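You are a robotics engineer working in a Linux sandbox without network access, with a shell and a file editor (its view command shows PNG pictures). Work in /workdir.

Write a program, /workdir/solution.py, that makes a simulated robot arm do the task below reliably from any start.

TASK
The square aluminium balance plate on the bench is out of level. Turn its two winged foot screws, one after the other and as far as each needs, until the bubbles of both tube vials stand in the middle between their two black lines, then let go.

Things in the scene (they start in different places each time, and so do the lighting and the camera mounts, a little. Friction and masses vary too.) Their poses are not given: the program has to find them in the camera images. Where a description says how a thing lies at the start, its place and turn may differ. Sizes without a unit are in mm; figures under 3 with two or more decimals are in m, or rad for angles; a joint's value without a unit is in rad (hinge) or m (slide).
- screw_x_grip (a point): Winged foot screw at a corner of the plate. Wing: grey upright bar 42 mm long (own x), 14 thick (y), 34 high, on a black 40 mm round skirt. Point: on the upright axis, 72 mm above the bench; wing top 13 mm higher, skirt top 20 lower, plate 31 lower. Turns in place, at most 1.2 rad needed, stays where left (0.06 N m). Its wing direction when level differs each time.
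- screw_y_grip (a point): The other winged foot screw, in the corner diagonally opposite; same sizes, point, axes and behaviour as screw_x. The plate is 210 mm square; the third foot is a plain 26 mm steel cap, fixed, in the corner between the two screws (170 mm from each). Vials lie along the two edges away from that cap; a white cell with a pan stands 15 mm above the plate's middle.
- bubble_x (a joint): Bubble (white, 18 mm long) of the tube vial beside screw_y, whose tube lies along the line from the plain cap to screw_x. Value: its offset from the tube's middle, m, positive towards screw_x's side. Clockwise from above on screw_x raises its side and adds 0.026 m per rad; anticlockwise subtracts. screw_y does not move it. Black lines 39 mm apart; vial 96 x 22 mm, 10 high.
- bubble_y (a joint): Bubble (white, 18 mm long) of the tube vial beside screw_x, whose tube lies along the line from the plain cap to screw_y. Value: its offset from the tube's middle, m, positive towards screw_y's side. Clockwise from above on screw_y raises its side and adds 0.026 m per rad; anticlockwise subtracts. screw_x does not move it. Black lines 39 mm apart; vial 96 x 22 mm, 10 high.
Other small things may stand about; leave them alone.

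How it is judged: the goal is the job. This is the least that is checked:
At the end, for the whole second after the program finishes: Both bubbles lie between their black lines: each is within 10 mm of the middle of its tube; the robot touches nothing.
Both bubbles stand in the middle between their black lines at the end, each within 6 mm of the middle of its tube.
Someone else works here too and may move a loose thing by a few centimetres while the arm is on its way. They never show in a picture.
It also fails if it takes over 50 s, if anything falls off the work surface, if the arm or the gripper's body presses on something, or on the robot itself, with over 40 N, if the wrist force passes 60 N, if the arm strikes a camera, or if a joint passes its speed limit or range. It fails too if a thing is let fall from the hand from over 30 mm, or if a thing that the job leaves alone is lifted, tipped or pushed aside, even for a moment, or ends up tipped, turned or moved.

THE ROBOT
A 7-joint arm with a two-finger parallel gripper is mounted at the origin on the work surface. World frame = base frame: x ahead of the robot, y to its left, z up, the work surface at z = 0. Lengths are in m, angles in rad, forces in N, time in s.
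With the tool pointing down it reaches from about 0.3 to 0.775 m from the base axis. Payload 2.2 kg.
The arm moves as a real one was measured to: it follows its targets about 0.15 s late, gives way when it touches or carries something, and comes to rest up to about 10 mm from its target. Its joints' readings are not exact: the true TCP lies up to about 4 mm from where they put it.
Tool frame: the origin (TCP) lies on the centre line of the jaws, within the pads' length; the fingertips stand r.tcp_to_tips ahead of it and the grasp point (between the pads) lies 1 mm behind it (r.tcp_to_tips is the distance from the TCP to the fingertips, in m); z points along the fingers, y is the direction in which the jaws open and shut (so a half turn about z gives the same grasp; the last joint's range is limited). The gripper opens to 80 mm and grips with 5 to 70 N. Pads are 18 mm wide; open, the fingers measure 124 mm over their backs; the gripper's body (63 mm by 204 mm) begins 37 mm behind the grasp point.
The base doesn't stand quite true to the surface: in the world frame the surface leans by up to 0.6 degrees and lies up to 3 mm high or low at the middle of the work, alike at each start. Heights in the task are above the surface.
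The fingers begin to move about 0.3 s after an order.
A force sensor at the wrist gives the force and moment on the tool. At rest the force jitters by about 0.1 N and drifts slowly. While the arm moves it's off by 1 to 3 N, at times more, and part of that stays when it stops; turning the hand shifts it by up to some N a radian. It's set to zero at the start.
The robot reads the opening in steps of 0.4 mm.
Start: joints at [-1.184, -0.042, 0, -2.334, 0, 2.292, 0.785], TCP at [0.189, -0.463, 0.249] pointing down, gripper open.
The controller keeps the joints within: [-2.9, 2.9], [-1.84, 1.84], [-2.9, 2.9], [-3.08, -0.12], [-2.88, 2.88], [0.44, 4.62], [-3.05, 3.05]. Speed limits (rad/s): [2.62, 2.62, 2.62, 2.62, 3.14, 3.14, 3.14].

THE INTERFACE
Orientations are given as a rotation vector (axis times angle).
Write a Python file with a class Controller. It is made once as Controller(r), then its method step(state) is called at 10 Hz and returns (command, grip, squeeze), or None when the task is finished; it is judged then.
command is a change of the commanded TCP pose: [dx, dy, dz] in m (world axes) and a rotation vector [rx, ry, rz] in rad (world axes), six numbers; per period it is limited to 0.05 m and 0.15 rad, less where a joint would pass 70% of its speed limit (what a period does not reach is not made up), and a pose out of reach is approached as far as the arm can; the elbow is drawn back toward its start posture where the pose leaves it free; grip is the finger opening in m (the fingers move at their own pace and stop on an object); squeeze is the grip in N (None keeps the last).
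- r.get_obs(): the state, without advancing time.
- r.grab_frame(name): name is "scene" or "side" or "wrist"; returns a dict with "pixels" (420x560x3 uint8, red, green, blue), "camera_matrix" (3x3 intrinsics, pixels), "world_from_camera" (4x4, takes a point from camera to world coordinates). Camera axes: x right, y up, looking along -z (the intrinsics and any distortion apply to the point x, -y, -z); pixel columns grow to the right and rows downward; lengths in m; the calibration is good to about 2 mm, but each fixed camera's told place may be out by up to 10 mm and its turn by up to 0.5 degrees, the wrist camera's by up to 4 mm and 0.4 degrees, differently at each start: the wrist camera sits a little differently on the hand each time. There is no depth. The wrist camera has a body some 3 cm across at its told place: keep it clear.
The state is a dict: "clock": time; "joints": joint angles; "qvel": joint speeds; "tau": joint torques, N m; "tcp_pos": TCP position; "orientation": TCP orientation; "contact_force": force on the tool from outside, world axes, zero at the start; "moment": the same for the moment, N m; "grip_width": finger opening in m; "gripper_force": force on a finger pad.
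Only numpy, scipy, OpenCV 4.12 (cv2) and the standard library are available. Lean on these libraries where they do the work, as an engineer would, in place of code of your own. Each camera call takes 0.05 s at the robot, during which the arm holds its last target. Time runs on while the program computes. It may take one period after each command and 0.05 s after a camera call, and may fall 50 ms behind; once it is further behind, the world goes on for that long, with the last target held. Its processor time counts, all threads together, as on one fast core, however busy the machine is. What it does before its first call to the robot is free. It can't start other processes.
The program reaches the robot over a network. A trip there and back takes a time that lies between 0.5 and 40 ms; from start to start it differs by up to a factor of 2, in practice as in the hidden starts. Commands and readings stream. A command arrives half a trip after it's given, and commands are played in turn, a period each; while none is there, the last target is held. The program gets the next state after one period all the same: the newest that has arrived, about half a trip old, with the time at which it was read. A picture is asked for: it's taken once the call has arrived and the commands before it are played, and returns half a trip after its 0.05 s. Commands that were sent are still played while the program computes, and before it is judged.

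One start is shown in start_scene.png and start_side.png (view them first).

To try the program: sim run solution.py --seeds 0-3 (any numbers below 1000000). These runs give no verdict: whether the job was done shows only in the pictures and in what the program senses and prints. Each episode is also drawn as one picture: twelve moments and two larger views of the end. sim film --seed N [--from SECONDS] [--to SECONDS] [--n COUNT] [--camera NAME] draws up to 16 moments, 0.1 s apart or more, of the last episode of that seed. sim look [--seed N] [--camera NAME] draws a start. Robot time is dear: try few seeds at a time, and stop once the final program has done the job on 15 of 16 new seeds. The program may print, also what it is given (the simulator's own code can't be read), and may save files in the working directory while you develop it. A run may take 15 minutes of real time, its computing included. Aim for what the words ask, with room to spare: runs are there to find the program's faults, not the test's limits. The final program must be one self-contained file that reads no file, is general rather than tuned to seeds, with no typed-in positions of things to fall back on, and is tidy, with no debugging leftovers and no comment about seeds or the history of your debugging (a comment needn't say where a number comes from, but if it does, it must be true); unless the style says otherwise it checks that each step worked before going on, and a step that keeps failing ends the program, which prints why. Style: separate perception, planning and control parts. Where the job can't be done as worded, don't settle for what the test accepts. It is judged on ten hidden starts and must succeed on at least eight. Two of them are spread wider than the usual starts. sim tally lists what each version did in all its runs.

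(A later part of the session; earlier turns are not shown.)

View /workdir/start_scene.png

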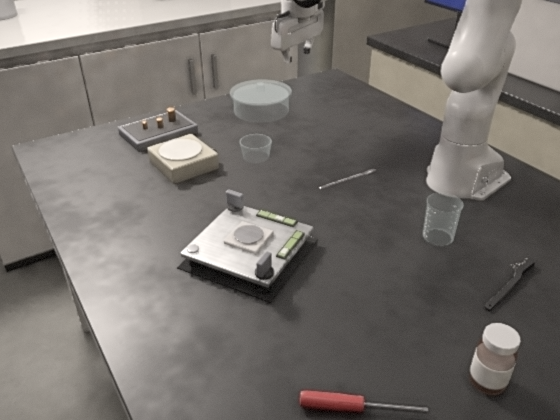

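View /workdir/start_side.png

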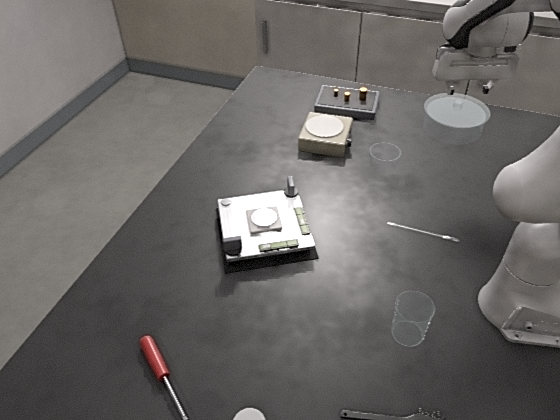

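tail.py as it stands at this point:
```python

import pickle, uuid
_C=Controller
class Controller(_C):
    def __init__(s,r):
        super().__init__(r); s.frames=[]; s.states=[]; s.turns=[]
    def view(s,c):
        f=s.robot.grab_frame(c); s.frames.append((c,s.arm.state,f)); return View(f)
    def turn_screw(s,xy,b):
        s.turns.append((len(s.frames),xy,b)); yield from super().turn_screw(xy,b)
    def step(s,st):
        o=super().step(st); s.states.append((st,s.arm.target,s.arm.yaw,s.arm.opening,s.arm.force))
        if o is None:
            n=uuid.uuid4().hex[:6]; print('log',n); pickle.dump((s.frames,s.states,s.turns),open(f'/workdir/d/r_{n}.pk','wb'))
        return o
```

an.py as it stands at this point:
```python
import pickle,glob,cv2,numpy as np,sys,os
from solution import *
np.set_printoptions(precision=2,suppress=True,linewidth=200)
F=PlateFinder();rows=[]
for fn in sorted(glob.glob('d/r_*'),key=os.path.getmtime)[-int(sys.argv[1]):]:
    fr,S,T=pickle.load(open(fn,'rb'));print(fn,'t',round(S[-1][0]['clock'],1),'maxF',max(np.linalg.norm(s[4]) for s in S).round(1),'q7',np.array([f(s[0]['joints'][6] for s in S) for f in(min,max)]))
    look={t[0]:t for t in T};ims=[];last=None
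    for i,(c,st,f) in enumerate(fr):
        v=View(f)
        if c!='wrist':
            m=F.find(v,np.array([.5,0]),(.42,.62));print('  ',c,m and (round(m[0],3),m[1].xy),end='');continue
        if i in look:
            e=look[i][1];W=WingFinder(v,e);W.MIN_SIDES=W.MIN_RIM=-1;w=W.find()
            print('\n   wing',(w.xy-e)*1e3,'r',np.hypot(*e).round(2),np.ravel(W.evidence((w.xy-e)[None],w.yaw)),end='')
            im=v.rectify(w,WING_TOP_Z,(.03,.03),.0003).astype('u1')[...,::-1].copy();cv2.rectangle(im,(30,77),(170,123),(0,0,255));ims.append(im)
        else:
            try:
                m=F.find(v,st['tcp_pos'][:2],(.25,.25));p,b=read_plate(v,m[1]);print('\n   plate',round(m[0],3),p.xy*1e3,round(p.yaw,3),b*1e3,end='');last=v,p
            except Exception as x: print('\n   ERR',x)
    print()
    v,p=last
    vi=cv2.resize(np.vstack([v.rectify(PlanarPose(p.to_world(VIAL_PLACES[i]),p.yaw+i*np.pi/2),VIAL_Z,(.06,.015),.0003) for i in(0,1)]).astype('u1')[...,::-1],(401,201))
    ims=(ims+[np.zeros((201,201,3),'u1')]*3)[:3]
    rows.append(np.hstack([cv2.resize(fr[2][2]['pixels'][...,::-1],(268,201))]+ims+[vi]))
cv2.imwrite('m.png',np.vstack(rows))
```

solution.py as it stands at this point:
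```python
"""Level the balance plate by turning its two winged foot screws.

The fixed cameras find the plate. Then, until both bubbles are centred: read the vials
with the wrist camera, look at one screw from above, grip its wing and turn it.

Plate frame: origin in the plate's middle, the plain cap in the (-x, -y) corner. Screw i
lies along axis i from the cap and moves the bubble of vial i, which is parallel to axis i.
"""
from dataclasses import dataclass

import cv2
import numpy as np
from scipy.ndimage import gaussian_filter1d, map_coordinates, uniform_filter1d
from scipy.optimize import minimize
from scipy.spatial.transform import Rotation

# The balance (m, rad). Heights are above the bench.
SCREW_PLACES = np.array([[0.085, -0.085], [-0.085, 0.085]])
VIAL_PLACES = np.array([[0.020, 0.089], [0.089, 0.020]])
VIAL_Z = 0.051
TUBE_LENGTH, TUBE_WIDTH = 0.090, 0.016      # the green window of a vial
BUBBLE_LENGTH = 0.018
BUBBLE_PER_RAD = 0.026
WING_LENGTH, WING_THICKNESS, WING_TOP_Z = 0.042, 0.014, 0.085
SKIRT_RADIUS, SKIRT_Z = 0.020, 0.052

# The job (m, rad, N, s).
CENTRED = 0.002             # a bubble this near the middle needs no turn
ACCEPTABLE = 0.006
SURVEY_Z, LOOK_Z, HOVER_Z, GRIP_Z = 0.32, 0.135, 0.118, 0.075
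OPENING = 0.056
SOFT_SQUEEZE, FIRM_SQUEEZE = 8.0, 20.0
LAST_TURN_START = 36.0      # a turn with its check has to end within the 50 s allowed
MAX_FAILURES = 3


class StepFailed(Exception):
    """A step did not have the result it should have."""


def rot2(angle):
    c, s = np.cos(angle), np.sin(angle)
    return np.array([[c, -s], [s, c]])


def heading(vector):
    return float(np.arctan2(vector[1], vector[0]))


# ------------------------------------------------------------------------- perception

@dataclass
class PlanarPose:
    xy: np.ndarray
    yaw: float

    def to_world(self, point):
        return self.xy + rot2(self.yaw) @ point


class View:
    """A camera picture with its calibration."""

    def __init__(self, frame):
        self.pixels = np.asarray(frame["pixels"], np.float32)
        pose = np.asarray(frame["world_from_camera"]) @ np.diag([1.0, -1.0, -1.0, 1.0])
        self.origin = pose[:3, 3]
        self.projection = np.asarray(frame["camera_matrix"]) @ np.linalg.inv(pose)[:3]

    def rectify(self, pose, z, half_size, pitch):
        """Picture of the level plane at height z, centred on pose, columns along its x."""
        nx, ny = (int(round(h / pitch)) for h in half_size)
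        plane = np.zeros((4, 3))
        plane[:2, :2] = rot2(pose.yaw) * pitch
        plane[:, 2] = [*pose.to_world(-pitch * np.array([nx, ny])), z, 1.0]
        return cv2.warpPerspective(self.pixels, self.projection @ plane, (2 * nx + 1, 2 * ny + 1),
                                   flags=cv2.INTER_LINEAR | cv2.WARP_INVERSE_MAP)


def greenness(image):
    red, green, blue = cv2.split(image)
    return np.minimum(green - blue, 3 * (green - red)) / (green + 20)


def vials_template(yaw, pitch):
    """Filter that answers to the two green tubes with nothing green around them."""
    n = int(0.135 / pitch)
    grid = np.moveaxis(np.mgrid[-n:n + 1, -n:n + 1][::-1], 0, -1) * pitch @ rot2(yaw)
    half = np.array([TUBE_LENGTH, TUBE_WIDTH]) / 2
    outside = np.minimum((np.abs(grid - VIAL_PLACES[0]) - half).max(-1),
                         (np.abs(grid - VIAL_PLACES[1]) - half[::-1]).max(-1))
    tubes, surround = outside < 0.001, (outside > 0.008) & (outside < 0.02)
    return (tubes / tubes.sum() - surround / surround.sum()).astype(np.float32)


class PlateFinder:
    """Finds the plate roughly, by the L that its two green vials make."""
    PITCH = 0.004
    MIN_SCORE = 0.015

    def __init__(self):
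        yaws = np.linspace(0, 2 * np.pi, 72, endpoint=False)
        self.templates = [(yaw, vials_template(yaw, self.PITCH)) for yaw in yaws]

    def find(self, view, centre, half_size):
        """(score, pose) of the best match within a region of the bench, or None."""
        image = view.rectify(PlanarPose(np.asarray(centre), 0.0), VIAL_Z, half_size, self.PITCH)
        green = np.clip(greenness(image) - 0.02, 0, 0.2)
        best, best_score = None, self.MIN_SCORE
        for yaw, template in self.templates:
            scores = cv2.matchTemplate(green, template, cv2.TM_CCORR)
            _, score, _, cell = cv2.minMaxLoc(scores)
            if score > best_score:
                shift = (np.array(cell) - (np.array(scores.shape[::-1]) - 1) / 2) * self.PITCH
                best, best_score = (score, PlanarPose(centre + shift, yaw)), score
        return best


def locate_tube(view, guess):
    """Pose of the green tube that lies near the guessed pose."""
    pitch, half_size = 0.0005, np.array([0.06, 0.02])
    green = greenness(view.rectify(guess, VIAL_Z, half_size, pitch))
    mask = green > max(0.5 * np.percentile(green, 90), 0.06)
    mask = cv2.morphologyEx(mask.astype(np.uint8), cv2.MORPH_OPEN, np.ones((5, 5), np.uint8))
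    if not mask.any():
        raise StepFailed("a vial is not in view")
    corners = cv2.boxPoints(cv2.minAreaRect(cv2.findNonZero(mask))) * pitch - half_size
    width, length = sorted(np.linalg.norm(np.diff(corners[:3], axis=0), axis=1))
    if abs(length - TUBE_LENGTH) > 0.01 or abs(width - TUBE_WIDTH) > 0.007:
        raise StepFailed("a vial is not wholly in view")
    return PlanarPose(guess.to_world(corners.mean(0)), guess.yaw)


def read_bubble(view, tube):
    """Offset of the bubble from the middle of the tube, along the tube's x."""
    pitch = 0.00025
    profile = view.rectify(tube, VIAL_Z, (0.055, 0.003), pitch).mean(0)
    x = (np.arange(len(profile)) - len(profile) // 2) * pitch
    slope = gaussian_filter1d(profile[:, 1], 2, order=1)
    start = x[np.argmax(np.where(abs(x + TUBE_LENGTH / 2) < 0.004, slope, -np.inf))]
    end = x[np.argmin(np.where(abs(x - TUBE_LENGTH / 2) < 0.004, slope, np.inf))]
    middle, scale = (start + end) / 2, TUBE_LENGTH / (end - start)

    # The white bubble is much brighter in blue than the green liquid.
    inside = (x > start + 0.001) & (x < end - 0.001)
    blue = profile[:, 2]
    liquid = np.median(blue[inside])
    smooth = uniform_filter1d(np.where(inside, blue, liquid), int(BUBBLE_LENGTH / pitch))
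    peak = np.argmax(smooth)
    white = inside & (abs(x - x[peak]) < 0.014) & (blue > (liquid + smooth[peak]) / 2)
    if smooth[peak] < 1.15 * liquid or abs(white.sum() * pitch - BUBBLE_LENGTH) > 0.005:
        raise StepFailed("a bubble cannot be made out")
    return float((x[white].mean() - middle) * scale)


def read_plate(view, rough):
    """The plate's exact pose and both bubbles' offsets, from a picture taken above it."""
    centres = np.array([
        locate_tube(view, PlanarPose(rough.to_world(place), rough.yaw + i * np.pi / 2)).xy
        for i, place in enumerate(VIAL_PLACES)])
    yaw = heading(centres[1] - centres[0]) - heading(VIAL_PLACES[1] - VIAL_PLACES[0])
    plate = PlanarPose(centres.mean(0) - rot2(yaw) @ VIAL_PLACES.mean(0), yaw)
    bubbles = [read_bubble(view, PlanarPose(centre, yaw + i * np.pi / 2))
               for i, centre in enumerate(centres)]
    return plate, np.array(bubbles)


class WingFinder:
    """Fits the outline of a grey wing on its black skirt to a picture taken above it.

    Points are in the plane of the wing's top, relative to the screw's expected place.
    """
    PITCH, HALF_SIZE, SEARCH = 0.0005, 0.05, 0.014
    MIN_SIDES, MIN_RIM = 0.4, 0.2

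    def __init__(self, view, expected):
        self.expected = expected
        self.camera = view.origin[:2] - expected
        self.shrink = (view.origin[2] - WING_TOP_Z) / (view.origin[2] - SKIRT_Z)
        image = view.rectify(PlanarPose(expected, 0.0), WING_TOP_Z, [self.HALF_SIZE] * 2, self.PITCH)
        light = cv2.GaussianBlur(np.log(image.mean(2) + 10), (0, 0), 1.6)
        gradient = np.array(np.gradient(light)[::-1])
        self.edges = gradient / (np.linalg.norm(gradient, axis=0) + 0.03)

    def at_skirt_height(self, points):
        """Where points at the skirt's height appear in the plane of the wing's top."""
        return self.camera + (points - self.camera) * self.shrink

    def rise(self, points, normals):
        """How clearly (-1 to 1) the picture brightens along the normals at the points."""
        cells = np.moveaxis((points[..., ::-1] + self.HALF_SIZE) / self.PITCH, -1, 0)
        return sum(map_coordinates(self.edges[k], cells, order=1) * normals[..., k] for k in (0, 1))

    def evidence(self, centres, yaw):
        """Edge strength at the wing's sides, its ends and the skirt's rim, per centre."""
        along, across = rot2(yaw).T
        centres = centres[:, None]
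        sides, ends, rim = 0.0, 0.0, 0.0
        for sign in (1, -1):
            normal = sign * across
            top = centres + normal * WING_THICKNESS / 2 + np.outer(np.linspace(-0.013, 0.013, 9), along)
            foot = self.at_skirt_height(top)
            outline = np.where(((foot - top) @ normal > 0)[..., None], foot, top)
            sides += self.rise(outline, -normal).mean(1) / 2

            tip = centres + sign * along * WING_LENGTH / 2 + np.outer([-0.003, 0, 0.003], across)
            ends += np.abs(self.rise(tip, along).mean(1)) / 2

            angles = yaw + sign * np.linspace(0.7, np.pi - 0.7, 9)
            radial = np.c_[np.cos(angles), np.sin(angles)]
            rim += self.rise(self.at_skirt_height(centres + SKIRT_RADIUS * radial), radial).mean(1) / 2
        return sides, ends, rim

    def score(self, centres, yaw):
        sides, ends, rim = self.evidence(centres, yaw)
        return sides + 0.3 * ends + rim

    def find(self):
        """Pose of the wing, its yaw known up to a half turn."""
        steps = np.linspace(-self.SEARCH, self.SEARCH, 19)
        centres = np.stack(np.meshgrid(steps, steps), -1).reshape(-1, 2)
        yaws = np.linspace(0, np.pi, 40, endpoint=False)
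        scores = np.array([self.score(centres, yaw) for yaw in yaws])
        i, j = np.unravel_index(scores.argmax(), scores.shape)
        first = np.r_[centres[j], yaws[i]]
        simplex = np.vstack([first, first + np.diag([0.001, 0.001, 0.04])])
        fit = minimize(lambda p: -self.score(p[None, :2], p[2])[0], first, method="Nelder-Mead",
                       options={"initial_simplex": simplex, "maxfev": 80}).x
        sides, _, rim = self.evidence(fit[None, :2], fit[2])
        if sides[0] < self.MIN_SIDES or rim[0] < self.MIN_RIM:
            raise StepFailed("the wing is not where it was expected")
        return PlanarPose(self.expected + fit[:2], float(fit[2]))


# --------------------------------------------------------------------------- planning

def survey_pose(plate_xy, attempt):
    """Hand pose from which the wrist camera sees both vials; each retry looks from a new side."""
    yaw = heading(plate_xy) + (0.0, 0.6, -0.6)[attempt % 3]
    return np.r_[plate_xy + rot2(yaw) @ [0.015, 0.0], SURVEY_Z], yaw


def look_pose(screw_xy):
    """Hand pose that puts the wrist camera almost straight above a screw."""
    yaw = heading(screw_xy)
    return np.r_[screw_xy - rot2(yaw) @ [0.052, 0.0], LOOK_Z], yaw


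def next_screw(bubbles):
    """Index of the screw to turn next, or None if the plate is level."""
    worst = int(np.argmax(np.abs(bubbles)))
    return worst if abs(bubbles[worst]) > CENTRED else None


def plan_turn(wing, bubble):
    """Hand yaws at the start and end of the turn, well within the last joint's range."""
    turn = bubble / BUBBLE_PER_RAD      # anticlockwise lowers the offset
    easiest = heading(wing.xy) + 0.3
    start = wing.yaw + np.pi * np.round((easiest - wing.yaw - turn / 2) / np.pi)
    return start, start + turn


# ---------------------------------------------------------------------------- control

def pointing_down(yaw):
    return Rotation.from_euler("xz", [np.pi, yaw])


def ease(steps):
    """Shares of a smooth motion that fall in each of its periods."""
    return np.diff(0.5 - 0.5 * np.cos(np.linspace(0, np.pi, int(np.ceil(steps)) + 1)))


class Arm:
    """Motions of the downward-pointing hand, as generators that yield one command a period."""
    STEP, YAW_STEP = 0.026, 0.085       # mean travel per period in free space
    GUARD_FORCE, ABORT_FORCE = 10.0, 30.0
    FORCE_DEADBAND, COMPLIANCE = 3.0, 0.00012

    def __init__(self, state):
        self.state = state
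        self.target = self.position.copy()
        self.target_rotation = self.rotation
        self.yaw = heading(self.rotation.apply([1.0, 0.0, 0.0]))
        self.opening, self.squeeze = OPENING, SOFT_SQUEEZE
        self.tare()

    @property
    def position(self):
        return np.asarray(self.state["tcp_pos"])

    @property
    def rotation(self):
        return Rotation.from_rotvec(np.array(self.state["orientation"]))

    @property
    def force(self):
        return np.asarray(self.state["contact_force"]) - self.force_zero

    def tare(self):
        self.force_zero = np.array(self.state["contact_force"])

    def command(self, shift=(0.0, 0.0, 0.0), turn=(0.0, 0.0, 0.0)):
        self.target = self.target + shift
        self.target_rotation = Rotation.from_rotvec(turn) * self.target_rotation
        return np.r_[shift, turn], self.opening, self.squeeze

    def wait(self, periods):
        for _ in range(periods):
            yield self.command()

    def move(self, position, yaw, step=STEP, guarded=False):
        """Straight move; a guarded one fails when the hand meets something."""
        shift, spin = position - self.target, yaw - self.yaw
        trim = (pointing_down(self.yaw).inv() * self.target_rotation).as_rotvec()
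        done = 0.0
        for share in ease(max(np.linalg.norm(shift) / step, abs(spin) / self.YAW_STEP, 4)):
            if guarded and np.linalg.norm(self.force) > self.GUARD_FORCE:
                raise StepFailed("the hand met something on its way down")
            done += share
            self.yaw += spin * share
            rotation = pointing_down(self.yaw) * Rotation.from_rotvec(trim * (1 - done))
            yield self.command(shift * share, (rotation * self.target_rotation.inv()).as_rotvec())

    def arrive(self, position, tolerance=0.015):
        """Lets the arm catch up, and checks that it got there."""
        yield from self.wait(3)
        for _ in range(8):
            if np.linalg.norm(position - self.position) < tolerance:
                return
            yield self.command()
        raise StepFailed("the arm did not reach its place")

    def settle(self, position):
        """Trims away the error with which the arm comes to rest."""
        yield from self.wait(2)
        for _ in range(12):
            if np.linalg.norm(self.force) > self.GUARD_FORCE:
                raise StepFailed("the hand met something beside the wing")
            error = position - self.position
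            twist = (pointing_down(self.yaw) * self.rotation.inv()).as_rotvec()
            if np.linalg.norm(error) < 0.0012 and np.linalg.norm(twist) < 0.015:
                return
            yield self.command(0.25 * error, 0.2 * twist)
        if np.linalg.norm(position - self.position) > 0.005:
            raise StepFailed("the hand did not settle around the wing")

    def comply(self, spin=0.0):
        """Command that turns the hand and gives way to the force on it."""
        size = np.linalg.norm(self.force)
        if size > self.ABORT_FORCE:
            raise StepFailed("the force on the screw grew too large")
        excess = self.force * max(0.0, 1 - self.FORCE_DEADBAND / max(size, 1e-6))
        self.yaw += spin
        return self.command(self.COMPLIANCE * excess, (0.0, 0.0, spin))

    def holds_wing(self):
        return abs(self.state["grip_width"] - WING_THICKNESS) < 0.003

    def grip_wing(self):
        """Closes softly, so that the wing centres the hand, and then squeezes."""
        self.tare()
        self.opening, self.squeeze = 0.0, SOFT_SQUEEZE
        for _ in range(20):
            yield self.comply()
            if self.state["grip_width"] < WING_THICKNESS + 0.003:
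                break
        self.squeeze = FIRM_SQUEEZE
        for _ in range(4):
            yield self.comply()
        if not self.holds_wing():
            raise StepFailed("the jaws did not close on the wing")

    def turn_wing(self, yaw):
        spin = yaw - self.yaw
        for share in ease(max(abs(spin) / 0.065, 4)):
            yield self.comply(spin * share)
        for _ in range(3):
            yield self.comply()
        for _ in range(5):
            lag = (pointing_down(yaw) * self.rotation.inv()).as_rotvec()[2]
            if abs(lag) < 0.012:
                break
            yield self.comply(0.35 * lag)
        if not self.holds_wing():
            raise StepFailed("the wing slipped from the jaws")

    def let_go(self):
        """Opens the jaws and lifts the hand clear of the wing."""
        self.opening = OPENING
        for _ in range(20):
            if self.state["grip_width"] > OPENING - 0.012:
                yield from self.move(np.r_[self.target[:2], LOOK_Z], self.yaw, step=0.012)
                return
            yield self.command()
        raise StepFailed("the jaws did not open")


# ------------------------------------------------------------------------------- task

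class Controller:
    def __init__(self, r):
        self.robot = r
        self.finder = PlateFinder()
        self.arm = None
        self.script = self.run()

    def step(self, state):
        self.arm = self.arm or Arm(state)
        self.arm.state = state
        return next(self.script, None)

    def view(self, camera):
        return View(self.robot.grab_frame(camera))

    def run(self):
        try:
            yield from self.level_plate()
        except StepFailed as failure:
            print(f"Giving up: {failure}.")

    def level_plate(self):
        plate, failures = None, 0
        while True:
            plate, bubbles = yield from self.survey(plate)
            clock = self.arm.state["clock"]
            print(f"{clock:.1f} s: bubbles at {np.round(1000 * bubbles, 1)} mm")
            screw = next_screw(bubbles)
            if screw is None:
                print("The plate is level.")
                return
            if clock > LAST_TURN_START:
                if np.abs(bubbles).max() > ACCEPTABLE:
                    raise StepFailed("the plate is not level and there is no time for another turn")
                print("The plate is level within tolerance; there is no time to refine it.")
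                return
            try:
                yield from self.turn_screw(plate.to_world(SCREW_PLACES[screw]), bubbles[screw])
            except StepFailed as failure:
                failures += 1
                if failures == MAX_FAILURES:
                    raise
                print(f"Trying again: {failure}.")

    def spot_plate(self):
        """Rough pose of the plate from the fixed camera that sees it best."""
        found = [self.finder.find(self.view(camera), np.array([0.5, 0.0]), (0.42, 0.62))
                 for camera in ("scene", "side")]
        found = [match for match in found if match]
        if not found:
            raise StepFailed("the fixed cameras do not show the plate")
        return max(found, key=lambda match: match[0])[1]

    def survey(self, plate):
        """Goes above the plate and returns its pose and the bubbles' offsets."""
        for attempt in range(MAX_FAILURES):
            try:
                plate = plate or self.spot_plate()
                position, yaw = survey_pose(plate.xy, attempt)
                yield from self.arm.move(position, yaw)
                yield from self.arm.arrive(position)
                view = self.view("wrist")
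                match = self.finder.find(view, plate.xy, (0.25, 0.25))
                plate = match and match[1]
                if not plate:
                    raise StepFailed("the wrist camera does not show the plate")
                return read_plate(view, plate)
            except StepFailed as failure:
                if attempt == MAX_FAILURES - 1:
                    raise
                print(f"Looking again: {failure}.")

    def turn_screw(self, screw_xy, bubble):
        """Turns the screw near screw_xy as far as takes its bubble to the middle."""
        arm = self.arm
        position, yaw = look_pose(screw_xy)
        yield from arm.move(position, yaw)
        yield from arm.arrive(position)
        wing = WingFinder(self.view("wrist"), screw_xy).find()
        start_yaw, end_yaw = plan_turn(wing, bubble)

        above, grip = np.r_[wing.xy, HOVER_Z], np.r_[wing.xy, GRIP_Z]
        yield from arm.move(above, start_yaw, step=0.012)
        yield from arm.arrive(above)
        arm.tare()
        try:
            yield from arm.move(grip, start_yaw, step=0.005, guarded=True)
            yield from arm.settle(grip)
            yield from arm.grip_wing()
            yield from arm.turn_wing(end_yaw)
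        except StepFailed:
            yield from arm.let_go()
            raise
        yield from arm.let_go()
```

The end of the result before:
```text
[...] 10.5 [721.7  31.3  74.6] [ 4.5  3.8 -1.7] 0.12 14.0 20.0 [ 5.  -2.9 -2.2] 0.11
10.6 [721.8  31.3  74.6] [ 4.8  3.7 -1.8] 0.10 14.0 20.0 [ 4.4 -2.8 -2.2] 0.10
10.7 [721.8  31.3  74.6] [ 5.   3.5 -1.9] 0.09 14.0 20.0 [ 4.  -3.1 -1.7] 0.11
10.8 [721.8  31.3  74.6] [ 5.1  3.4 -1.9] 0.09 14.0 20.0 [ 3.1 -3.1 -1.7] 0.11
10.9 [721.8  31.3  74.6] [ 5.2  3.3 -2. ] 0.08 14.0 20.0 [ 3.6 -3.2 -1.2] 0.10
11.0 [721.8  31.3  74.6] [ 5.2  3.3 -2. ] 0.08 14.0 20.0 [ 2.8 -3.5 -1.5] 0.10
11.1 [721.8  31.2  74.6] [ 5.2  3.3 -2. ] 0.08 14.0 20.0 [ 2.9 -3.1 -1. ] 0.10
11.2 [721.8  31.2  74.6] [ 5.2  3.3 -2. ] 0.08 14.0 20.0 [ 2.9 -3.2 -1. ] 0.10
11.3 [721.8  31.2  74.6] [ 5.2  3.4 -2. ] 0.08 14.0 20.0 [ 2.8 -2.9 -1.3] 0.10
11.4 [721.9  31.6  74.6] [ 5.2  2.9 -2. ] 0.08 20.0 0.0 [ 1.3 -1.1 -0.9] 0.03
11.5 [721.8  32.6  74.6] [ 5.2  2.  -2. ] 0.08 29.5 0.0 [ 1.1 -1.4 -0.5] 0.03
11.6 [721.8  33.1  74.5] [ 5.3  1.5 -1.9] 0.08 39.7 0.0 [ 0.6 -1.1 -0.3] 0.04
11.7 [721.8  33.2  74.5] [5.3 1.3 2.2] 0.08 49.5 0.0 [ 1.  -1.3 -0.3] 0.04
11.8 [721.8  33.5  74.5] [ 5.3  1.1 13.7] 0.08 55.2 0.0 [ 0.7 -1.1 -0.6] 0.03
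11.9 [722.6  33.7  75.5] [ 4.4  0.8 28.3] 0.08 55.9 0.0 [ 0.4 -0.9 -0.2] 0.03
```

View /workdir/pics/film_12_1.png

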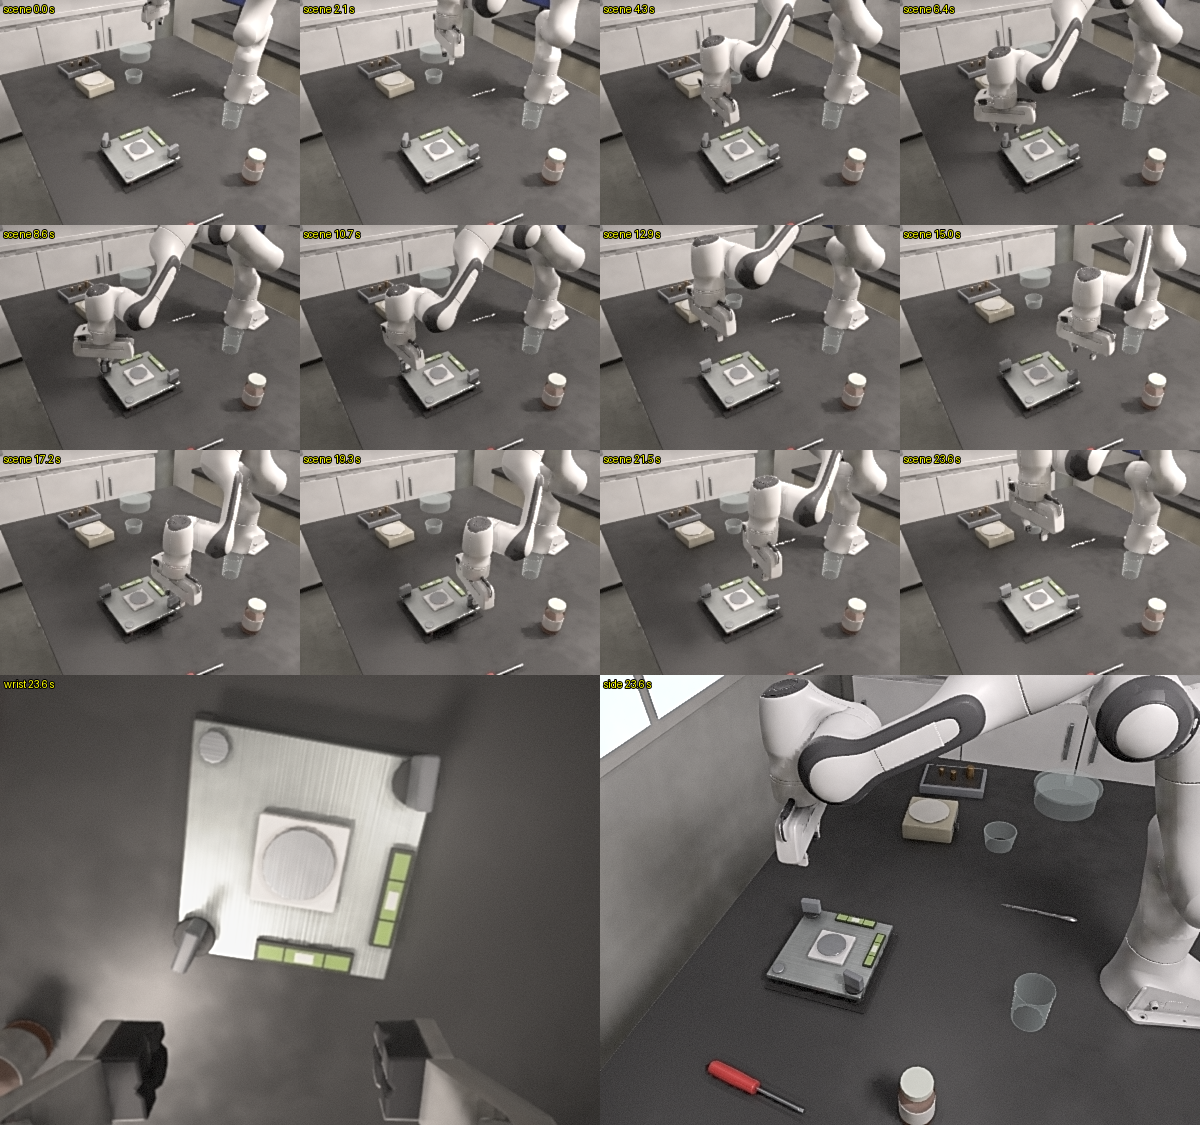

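```bash
cd /workdir; cat > t4.py <<'E'
import pickle,glob,numpy as np
from solution import *
np.set_printoptions(precision=2,suppress=True,linewidth=200)
rng=np.random.default_rng(0);G=[];B=[];F=PlateFinder()
def fit(v,e):
    W=WingFinder(v,e);W.MIN_SIDES=W.MIN_RIM=W.MIN_SCORE=-9;w=W.find();return w,np.ravel(W.evidence((w.xy-e)[None],w.yaw))
for fn in glob.glob('d/r_*'):
    fr,S,T=pickle.load(open(fn,'rb'))
    for i,e,b in T:
        v=View(fr[i][2]);w0,_=fit(v,e)
        for d in(.005,.01,.014,.02,.025,.03,.04,.05):
          for k in range(3):
            w,ev=fit(v,e+rot2(rng.uniform(0,7))@[d,0])
            ok=np.linalg.norm(w.xy-w0.xy)<.003 and abs(np.sin(w.yaw-w0.yaw))<.08
            (G if ok else B).append([d*1e3,np.linalg.norm(w.xy-w0.xy)*1e3,abs(np.sin(w.yaw-w0.yaw)),*ev,ev@[1,.3,1]])
    f=fr[2][2]
    for gain,off,col in[(1,0,1),(.35,0,1),(1.35,0,1),(.6,90,1),(1,0,[1.1,1,.85]),(1,0,[.9,1,1.15])]:
        v=View({**f,'pixels':np.clip(f['pixels']*np.array(col)*gain+off+rng.normal(0,3,f['pixels'].shape),0,255)})
        try: m=F.find(v,fr[2][1]['tcp_pos'][:2],(.25,.25));print(round(m[0],2),read_plate(v,m[1])[1]*1e3,end=' ')
        except Exception as x: print(x,end=' ')
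    print()
G=np.array(G);B=np.array(B);print(len(G),G.min(0),len(B),B[:,0].min());print(B[np.argsort(-B[:,-1])[:15]])
E
python3 t4.py
```

```text
0.09 [ -9.9  -21.21] 0.07 [-10.03 -20.84] 0.09 [ -9.74 -21.28] 0.05 [ -9.87 -21.47] 'NoneType' object is not subscriptable 0.09 [ -9.9  -21.09] 
0.11 [ 22.31 -30.34] 0.09 [ 21.92 -30.13] 0.11 [ 22.31 -30.6 ] 0.06 [ 22.18 -30.26] 'NoneType' object is not subscriptable 0.12 [ 22.24 -30.34] 
0.12 [ -4.   -22.95] 0.1 [ -4.13 -22.76] a vial is not wholly in view 0.06 [ -3.99 -22.76] 'NoneType' object is not subscriptable 0.13 [ -3.86 -22.63] 
65 [5.   0.01 0.   0.53 0.26 0.23 1.03] 79 14.0
[[25.    0.62  0.12  0.77  0.61  0.51  1.46]
 [14.    1.49  0.11  0.49  0.33  0.46  1.05]
 [20.    5.02  0.05  0.68  0.21  0.29  1.03]
 [30.    3.19  0.12  0.52  0.17  0.44  1.01]
 [25.    7.19  0.12  0.58  0.15  0.34  0.96]
 [20.    7.31  0.03  0.46  0.22  0.39  0.91]
 [20.    7.32  0.03  0.46  0.21  0.39  0.91]
 [30.   27.84  0.98  0.53  0.42  0.24  0.9 ]
 [25.   27.87  0.98  0.53  0.41  0.24  0.9 ]
 [25.   27.75  0.98  0.53  0.42  0.24  0.9 ]
 [40.   27.67  0.98  0.53  0.42  0.24  0.9 ]
 [20.    6.57  0.02  0.48  0.18  0.36  0.9 ]
 [30.    7.71  0.08  0.64  0.04  0.2   0.86]
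 [25.   21.08  0.26  0.43  0.51  0.26  0.84]
 [20.   15.71  0.13  0.45  0.46  0.25  0.84]]
```

```bash
cd /workdir; python3 - <<'E'
s=open('solution.py').read()
def rep(a,b):
    global s
    assert s.count(a)==1,a
    s=s.replace(a,b)
rep('''    """A camera picture with its calibration."""''','''    """A camera picture, white-balanced on its mostly grey content, with its calibration."""''')
rep('''        self.pixels = np.asarray(frame["pixels"], np.float32)
''','''        pixels = np.asarray(frame["pixels"], np.float32)
        sample = pixels[::8, ::8].reshape(-1, 3) + 1
        self.pixels = pixels * np.median(sample[:, 1:2] / sample, axis=0)
''')
rep("return np.minimum(green - blue, 3 * (green - red)) / (green + 20)","return (green - blue - 2 * np.maximum(red - green, 0)) / (green + 20)")
rep("    MIN_SIDES, MIN_RIM = 0.4, 0.2\n","    MIN_SCORE, MAX_SHIFT = 0.85, 0.010\n")
rep('''        sides, _, rim = self.evidence(fit[None, :2], fit[2])
        if sides[0] < self.MIN_SIDES or rim[0] < self.MIN_RIM:
''','''        if self.score(fit[None, :2], fit[2])[0] < self.MIN_SCORE or np.hypot(*fit[:2]) > self.MAX_SHIFT:
''')
rep('''def survey_pose(plate_xy, attempt):
    """Hand pose from which the wrist camera sees both vials; each retry looks from a new side."""
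    yaw = heading(plate_xy) + (0.0, 0.6, -0.6)[attempt % 3]
    return np.r_[plate_xy + rot2(yaw) @ [0.015, 0.0], SURVEY_Z], yaw
''','''def viewing_yaw(xy, attempt):
    """Hand yaw for a picture. Each retry takes a new side, so glare and shadow fall elsewhere."""
    return heading(xy) + (0.0, 0.8, -0.8)[attempt % 3]


def survey_pose(plate_xy, attempt):
    """Hand pose from which the wrist camera sees both vials."""
    yaw = viewing_yaw(plate_xy, attempt)
    return np.r_[plate_xy + rot2(yaw) @ [0.03, 0.0], SURVEY_Z], yaw
''')
rep("def look_pose(screw_xy):","def look_pose(screw_xy, attempt):")
rep("    yaw = heading(screw_xy)\n","    yaw = viewing_yaw(screw_xy, attempt)\n")
rep("look_pose(screw_xy)\n","look_pose(screw_xy, attempt)\n")
rep("def turn_screw(self, screw_xy, bubble):","def turn_screw(self, screw_xy, bubble, attempt):")
rep('''            try:
                yield from self.turn_screw(plate.to_world(SCREW_PLACES[screw]), bubbles[screw])
''','''            screw_xy = plate.to_world(SCREW_PLACES[screw])
            try:
                yield from self.turn_screw(screw_xy, bubbles[screw], failures)
''')
rep('''    def arrive(self, position, tolerance=0.015):''','''    def arrive(self, position, tolerance=0.018):''')
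rep('''        raise StepFailed("the arm did not reach its place")''','''        self.target = self.position.copy()      # what was not reached is not made up later
        raise StepFailed("the arm did not reach its place")''')
open('solution.py','w').write(s)
E
sed -i 's/def turn_screw(s,xy,b)/def turn_screw(s,xy,b,a)/; s/turn_screw(xy,b)/turn_screw(xy,b,a)/' tail.py
sed -i 's/W.MIN_SIDES=W.MIN_RIM=-1/W.MIN_SCORE=-1;W.MAX_SHIFT=1/' an.py; sed -i 's/W.MIN_SIDES=W.MIN_RIM=W.MIN_SCORE=-9/W.MIN_SCORE=-9;W.MAX_SHIFT=1/' t4.py
python3 t4.py | head -4;  python3 an.py 3 | grep -E 'scene|ERR'; python3 - <<'E'
from solution import *
import pickle,glob
for fn in glob.glob('d/r_*'):
    fr,S,T=pickle.load(open(fn,'rb'));v=View(fr[0][2]);print(v.pixels.dtype,PlateFinder().find(v,np.array([.5,-.45]),(.42,.25)))
E
```

```text
0.13 [ -9.9  -21.34] 0.11 [-10.   -20.97] 0.14 [ -9.87 -21.15] 0.08 [ -9.84 -21.47] 0.13 [-10.   -21.09] 0.13 [ -9.9  -21.34] 
0.15 [ 22.31 -30.34] 0.13 [ 21.92 -30.09] 0.15 [ 22.31 -30.34] 0.09 [ 22.24 -30.26] 0.15 [ 22.31 -30.47] 0.15 [ 22.11 -30.34] 
0.15 [ -3.99 -22.95] 0.14 [ -4.13 -22.76] 0.14 [ -3.84 -22.69] 0.1 [ -3.86 -22.63] 0.15 [ -3.87 -22.76] 0.16 [ -3.86 -22.63] 
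65 [5.   0.01 0.   0.53 0.26 0.23 1.03] 79 14.0
   scene (0.118, array([0.64, 0.13]))   side (0.166, array([0.62, 0.12]))
   scene (0.105, array([0.56, 0.05]))   side (0.149, array([0.56, 0.06]))
   scene (0.098, array([0.56, 0.01]))   side (0.15, array([0.56, 0.  ]))
float32 None
float32 None
float32 None
```

```bash
cd /workdir; sim run solution.py --seeds 100-105
```

```text
seed 100: ran (24.32 s, 0.05 s of it while the program computed)
  peaks (forces smoothed over 0.04 s; joint_speed as a share of its limit): {'wrist_N': 8.71, 'joint_speed': 0.42}
  printed:
    3.2 s: bubbles at [  8.3 -23.6] mm
    13.0 s: bubbles at [8.5 1.3] mm
    23.0 s: bubbles at [1.8 1.3] mm
    The plate is level.
seed 101: ran (24.32 s, 0.05 s of it while the program computed)
  peaks (forces smoothed over 0.04 s; joint_speed as a share of its limit): {'wrist_N': 9.01, 'joint_speed': 0.48}
  printed:
    2.8 s: bubbles at [ -2.  -29.9] mm
    14.4 s: bubbles at [-2.   1.3] mm
    23.0 s: bubbles at [0.1 1.3] mm
    The plate is level.
seed 102: ran (27.92 s, 0.05 s of it while the program computed)
  peaks (forces smoothed over 0.04 s; joint_speed as a share of its limit): {'wrist_N': 16.77, 'joint_speed': 0.46}
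  printed:
    2.5 s: bubbles at [ 17.2 -24.2] mm
    14.6 s: bubbles at [17.3  1. ] mm
    26.6 s: bubbles at [-0.7  1.2] mm
    The plate is level.
seed 103: ran (22.32 s, 0.05 s of it while the program computed)
  peaks (forces smoothed over 0.04 s; joint_speed as a share of its limit): {'wrist_N': 10.29, 'joint_speed': 0.4}
  printed:
    2.6 s: bubbles at [ -3.  -18.4] mm
    12.4 s: bubbles at [-3.1  1. ] mm
    21.0 s: bubbles at [-0.5  1. ] mm
    The plate is level.
seed 104: ran (24.97 s)
  peaks (forces smoothed over 0.04 s; joint_speed as a share of its limit): {'wrist_N': 8.52, 'joint_speed': 0.47}
  printed:
    2.8 s: bubbles at [ 16.3 -20.6] mm
    14.1 s: bubbles at [16.5  0.8] mm
    23.6 s: bubbles at [-0.6  1. ] mm
    The plate is level.
seed 105: ran (25.87 s)
  peaks (forces smoothed over 0.04 s; joint_speed as a share of its limit): {'wrist_N': 15.37, 'joint_speed': 0.44}
  printed:
    3.2 s: bubbles at [-18.2 -27.5] mm
    14.7 s: bubbles at [-18.5   0.8] mm
    24.5 s: bubbles at [0.5 0.9] mm
    The plate is level.
seed 100 drawn, picture: /workdir/pics/film_18_100.png
seed 101 drawn, picture: /workdir/pics/film_18_101.png
seed 102 drawn, picture: /workdir/pics/film_18_102.png
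seed 103 drawn, picture: /workdir/pics/film_18_103.png
seed 104 drawn, picture: /workdir/pics/film_18_104.png
seed 105 drawn, picture: /workdir/pics/film_18_105.png
6 run
```

```bash
cd /workdir; sim run solution.py --seeds 106-110 | grep -v drawn; sim run solution.py --seeds 111-115 | grep -v drawn; python3 - <<'E'
import cv2,glob,numpy as np
I=[cv2.imread(glob.glob(f'pics/film_*_{s}.png')[-1]) for s in range(100,116)]
W=[i[700:1080,110:490].copy() for i in I]
for s,w in enumerate(W): cv2.putText(w,str(100+s),(4,20),0,.6,(0,255,255),2)
cv2.imwrite('m.png',np.vstack([np.hstack(W[k:k+4]) for k in range(0,16,4)]))
W=[np.vstack([np.hstack([i[0:225,0:300],i[450:675,900:1200]])]) for i in I]
cv2.imwrite('m2.png',np.vstack([np.hstack(W[k:k+2]) for k in range(0,16,2)]))
E
```

View /workdir/m.png

View /workdir/m2.png

```text
seed 106: ran (34.18 s)
  peaks (forces smoothed over 0.04 s; joint_speed as a share of its limit): {'wrist_N': 13.72, 'joint_speed': 0.45}
  printed:
    2.9 s: bubbles at [ 29.1 -28.3] mm
    14.2 s: bubbles at [ -2.1 -28.3] mm
    24.5 s: bubbles at [-2.1  1. ] mm
    32.8 s: bubbles at [0.4 0.9] mm
    The plate is level.
seed 107: ran (26.37 s)
  peaks (forces smoothed over 0.04 s; joint_speed as a share of its limit): {'wrist_N': 11.76, 'joint_speed': 0.4}
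  printed:
    2.7 s: bubbles at [-28.4 -28.6] mm
    14.7 s: bubbles at [-28.4  -0.3] mm
    25.0 s: bubbles at [ 0.9 -0.3] mm
    The plate is level.
seed 108: ran (34.68 s)
  peaks (forces smoothed over 0.04 s; joint_speed as a share of its limit): {'wrist_N': 11.06, 'joint_speed': 0.46}
  printed:
    2.7 s: bubbles at [ -5.4 -29.2] mm
    13.0 s: bubbles at [-5.6  3.1] mm
    21.8 s: bubbles at [-0.1  3.1] mm
    33.3 s: bubbles at [-0.   0.4] mm
    The plate is level.
seed 109: ran (24.77 s)
  peaks (forces smoothed over 0.04 s; joint_speed as a share of its limit): {'wrist_N': 11.84, 'joint_speed': 0.46}
  printed:
    2.9 s: bubbles at [ 10.1 -28.6] mm
    13.0 s: bubbles at [10.   0.8] mm
    23.4 s: bubbles at [-1.   0.9] mm
    The plate is level.
seed 110: ran (26.17 s)
  peaks (forces smoothed over 0.04 s; joint_speed as a share of its limit): {'wrist_N': 9.11, 'joint_speed': 0.45}
  printed:
    2.8 s: bubbles at [-26.8 -22.8] mm
    14.8 s: bubbles at [ -0.  -22.8] mm
    24.8 s: bubbles at [0.  1.4] mm
    The plate is level.
5 run
seed 111: ran (24.97 s)
  peaks (forces smoothed over 0.04 s; joint_speed as a share of its limit): {'wrist_N': 11.07, 'joint_speed': 0.48}
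  printed:
    2.7 s: bubbles at [-26.  -25.3] mm
    12.5 s: bubbles at [ -1.4 -25. ] mm
    23.6 s: bubbles at [-1.4  0.1] mm
    The plate is level.
seed 112: ran (29.07 s)
  peaks (forces smoothed over 0.04 s; joint_speed as a share of its limit): {'wrist_N': 16.05, 'joint_speed': 0.42}
  printed:
    3.0 s: bubbles at [ 28.6 -21.2] mm
    16.0 s: bubbles at [ -0.4 -21.1] mm
    27.7 s: bubbles at [-0.4  0.1] mm
    The plate is level.
seed 113: ran (23.97 s)
  peaks (forces smoothed over 0.04 s; joint_speed as a share of its limit): {'wrist_N': 11.66, 'joint_speed': 0.46}
  printed:
    2.6 s: bubbles at [-13.5 -28.4] mm
    13.4 s: bubbles at [-13.4  -0.5] mm
    22.6 s: bubbles at [ 0.5 -0.3] mm
    The plate is level.
seed 114: ran (24.67 s)
  peaks (forces smoothed over 0.04 s; joint_speed as a share of its limit): {'wrist_N': 9.27, 'joint_speed': 0.41}
  printed:
    2.3 s: bubbles at [  3.7 -28.2] mm
    13.4 s: bubbles at [3.7 0.5] mm
    23.3 s: bubbles at [-0.3  0.5] mm
    The plate is level.
seed 115: ran (27.07 s)
  peaks (forces smoothed over 0.04 s; joint_speed as a share of its limit): {'wrist_N': 16.17, 'joint_speed': 0.49}
  printed:
    3.0 s: bubbles at [ -2.3 -28.7] mm
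    15.2 s: bubbles at [-2.3 -0. ] mm
    25.7 s: bubbles at [-0.1  0.3] mm
    The plate is level.
5 run
```

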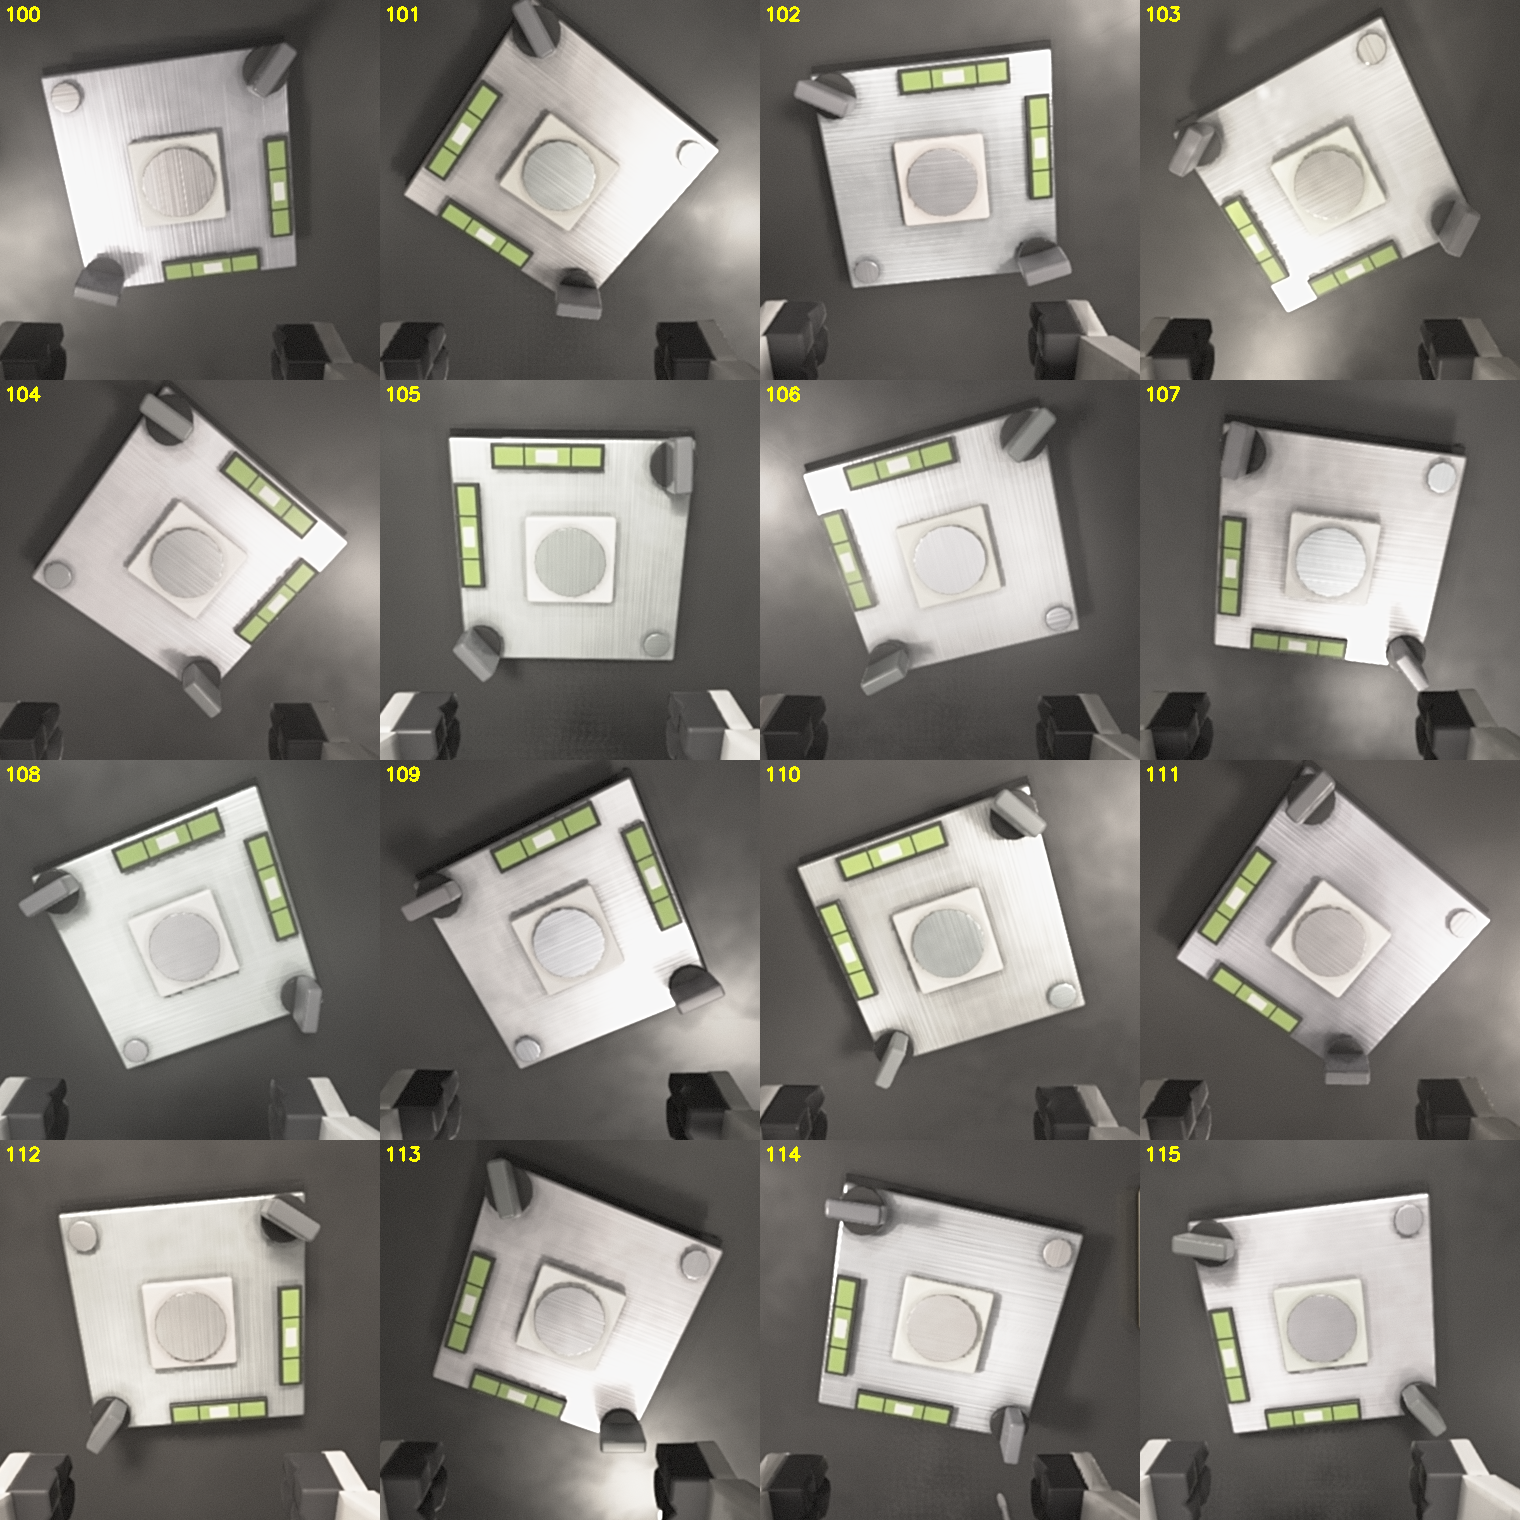

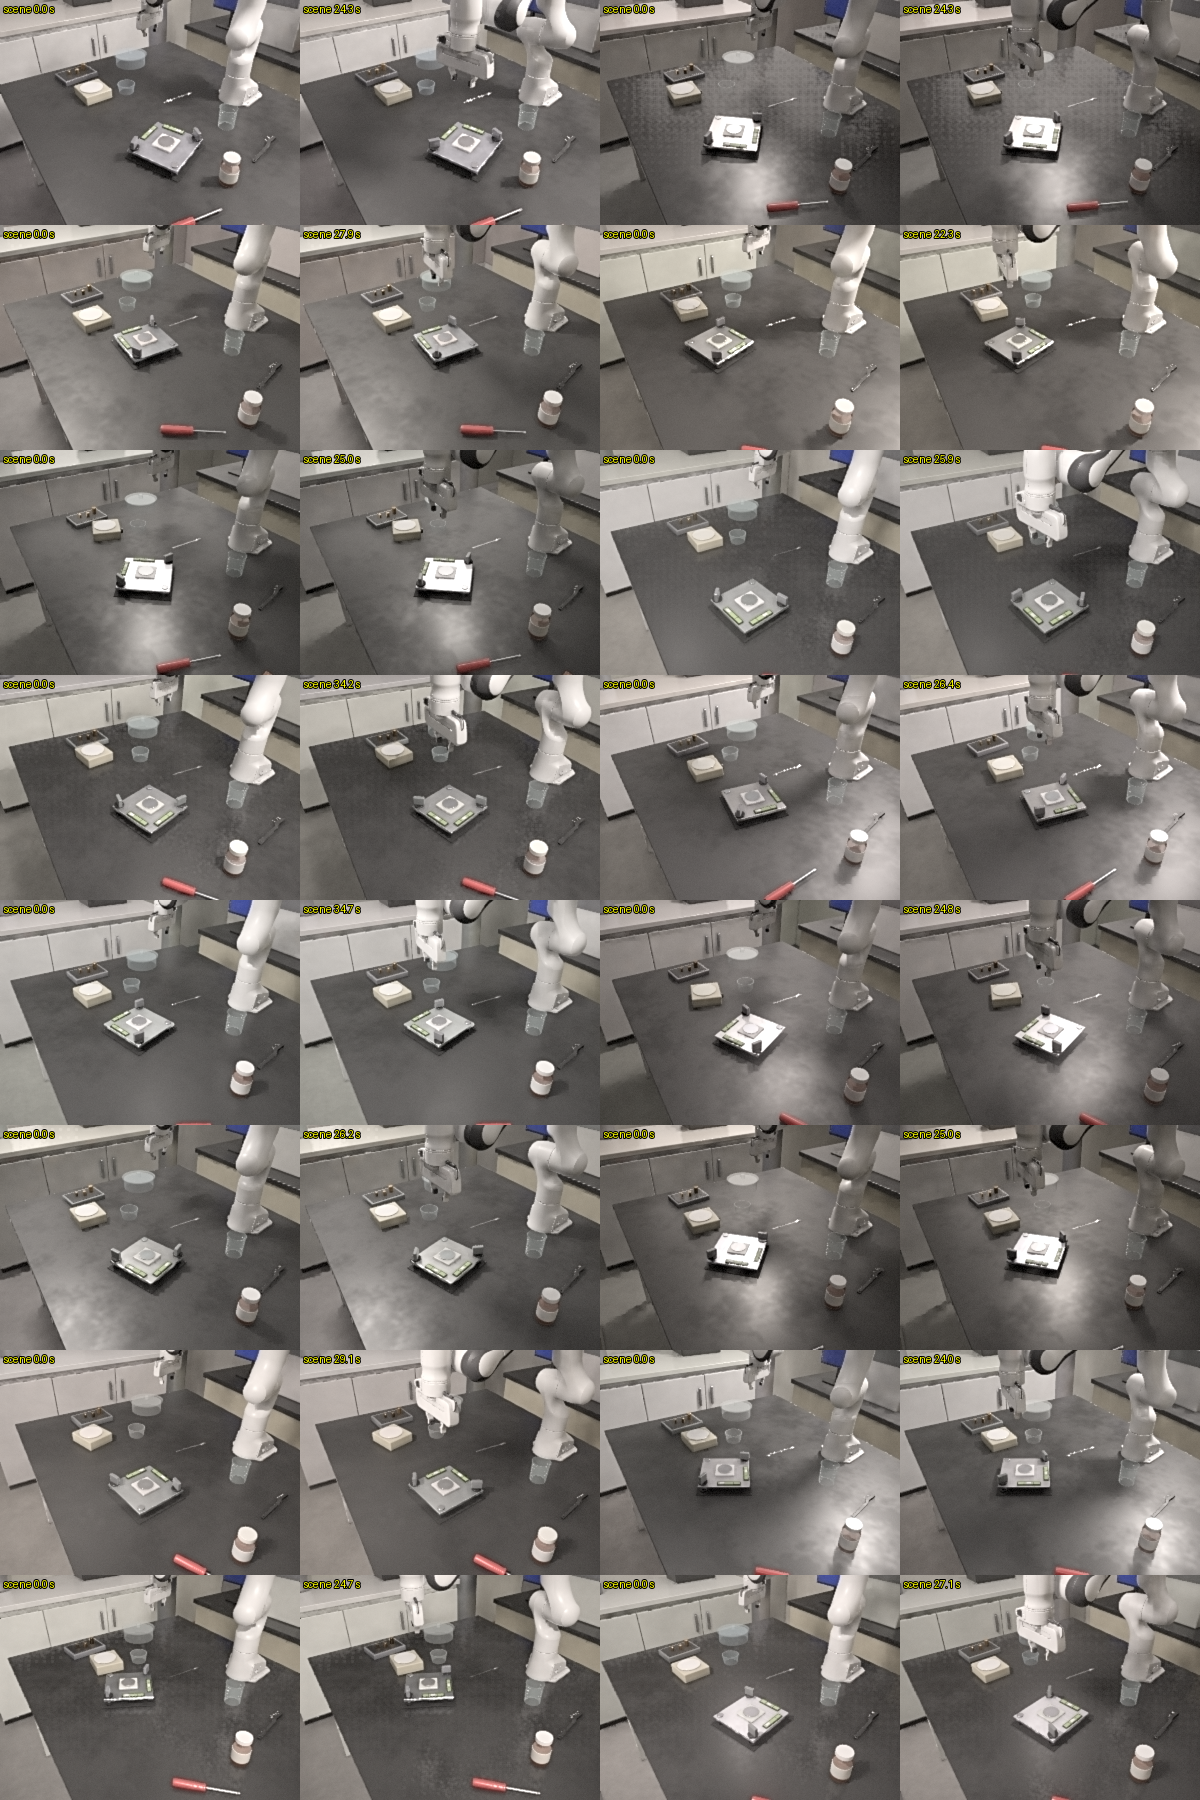

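```bash
cd /workdir; sim tally; rm -rf d dbg.py tail.py an.py t?.py probe?.py m.png m2.png __pycache__; ls; grep -nE "open\(|pickle|seed" solution.py; wc -l solution.py
```

```text
version 1, probe0.py: 1 runs, on seeds 1; peak wrist force 0 N, highest fall 0 mm, largest shift of a thing to be left alone 0 mm
version 2, probe1.py: 4 runs, on seeds 0-3; peak wrist force 0 N, highest fall 0 mm, largest shift of a thing to be left alone 0 mm
version 3, probe1.py: 4 runs, on seeds 0-3; peak wrist force 2 N, highest fall 0 mm, largest shift of a thing to be left alone 0 mm
version 4, dbg.py: 3 runs, on seeds 0-2; peak wrist force 10 N, highest fall 0 mm, largest shift of a thing to be left alone 0 mm
version 5, solution.py as it stands: 16 runs, on seeds 100-115; peak wrist force 17 N, highest fall 0 mm, largest shift of a thing to be left alone 0 mm
pics
solution.py
start_scene.png
start_side.png
502 solution.py
```

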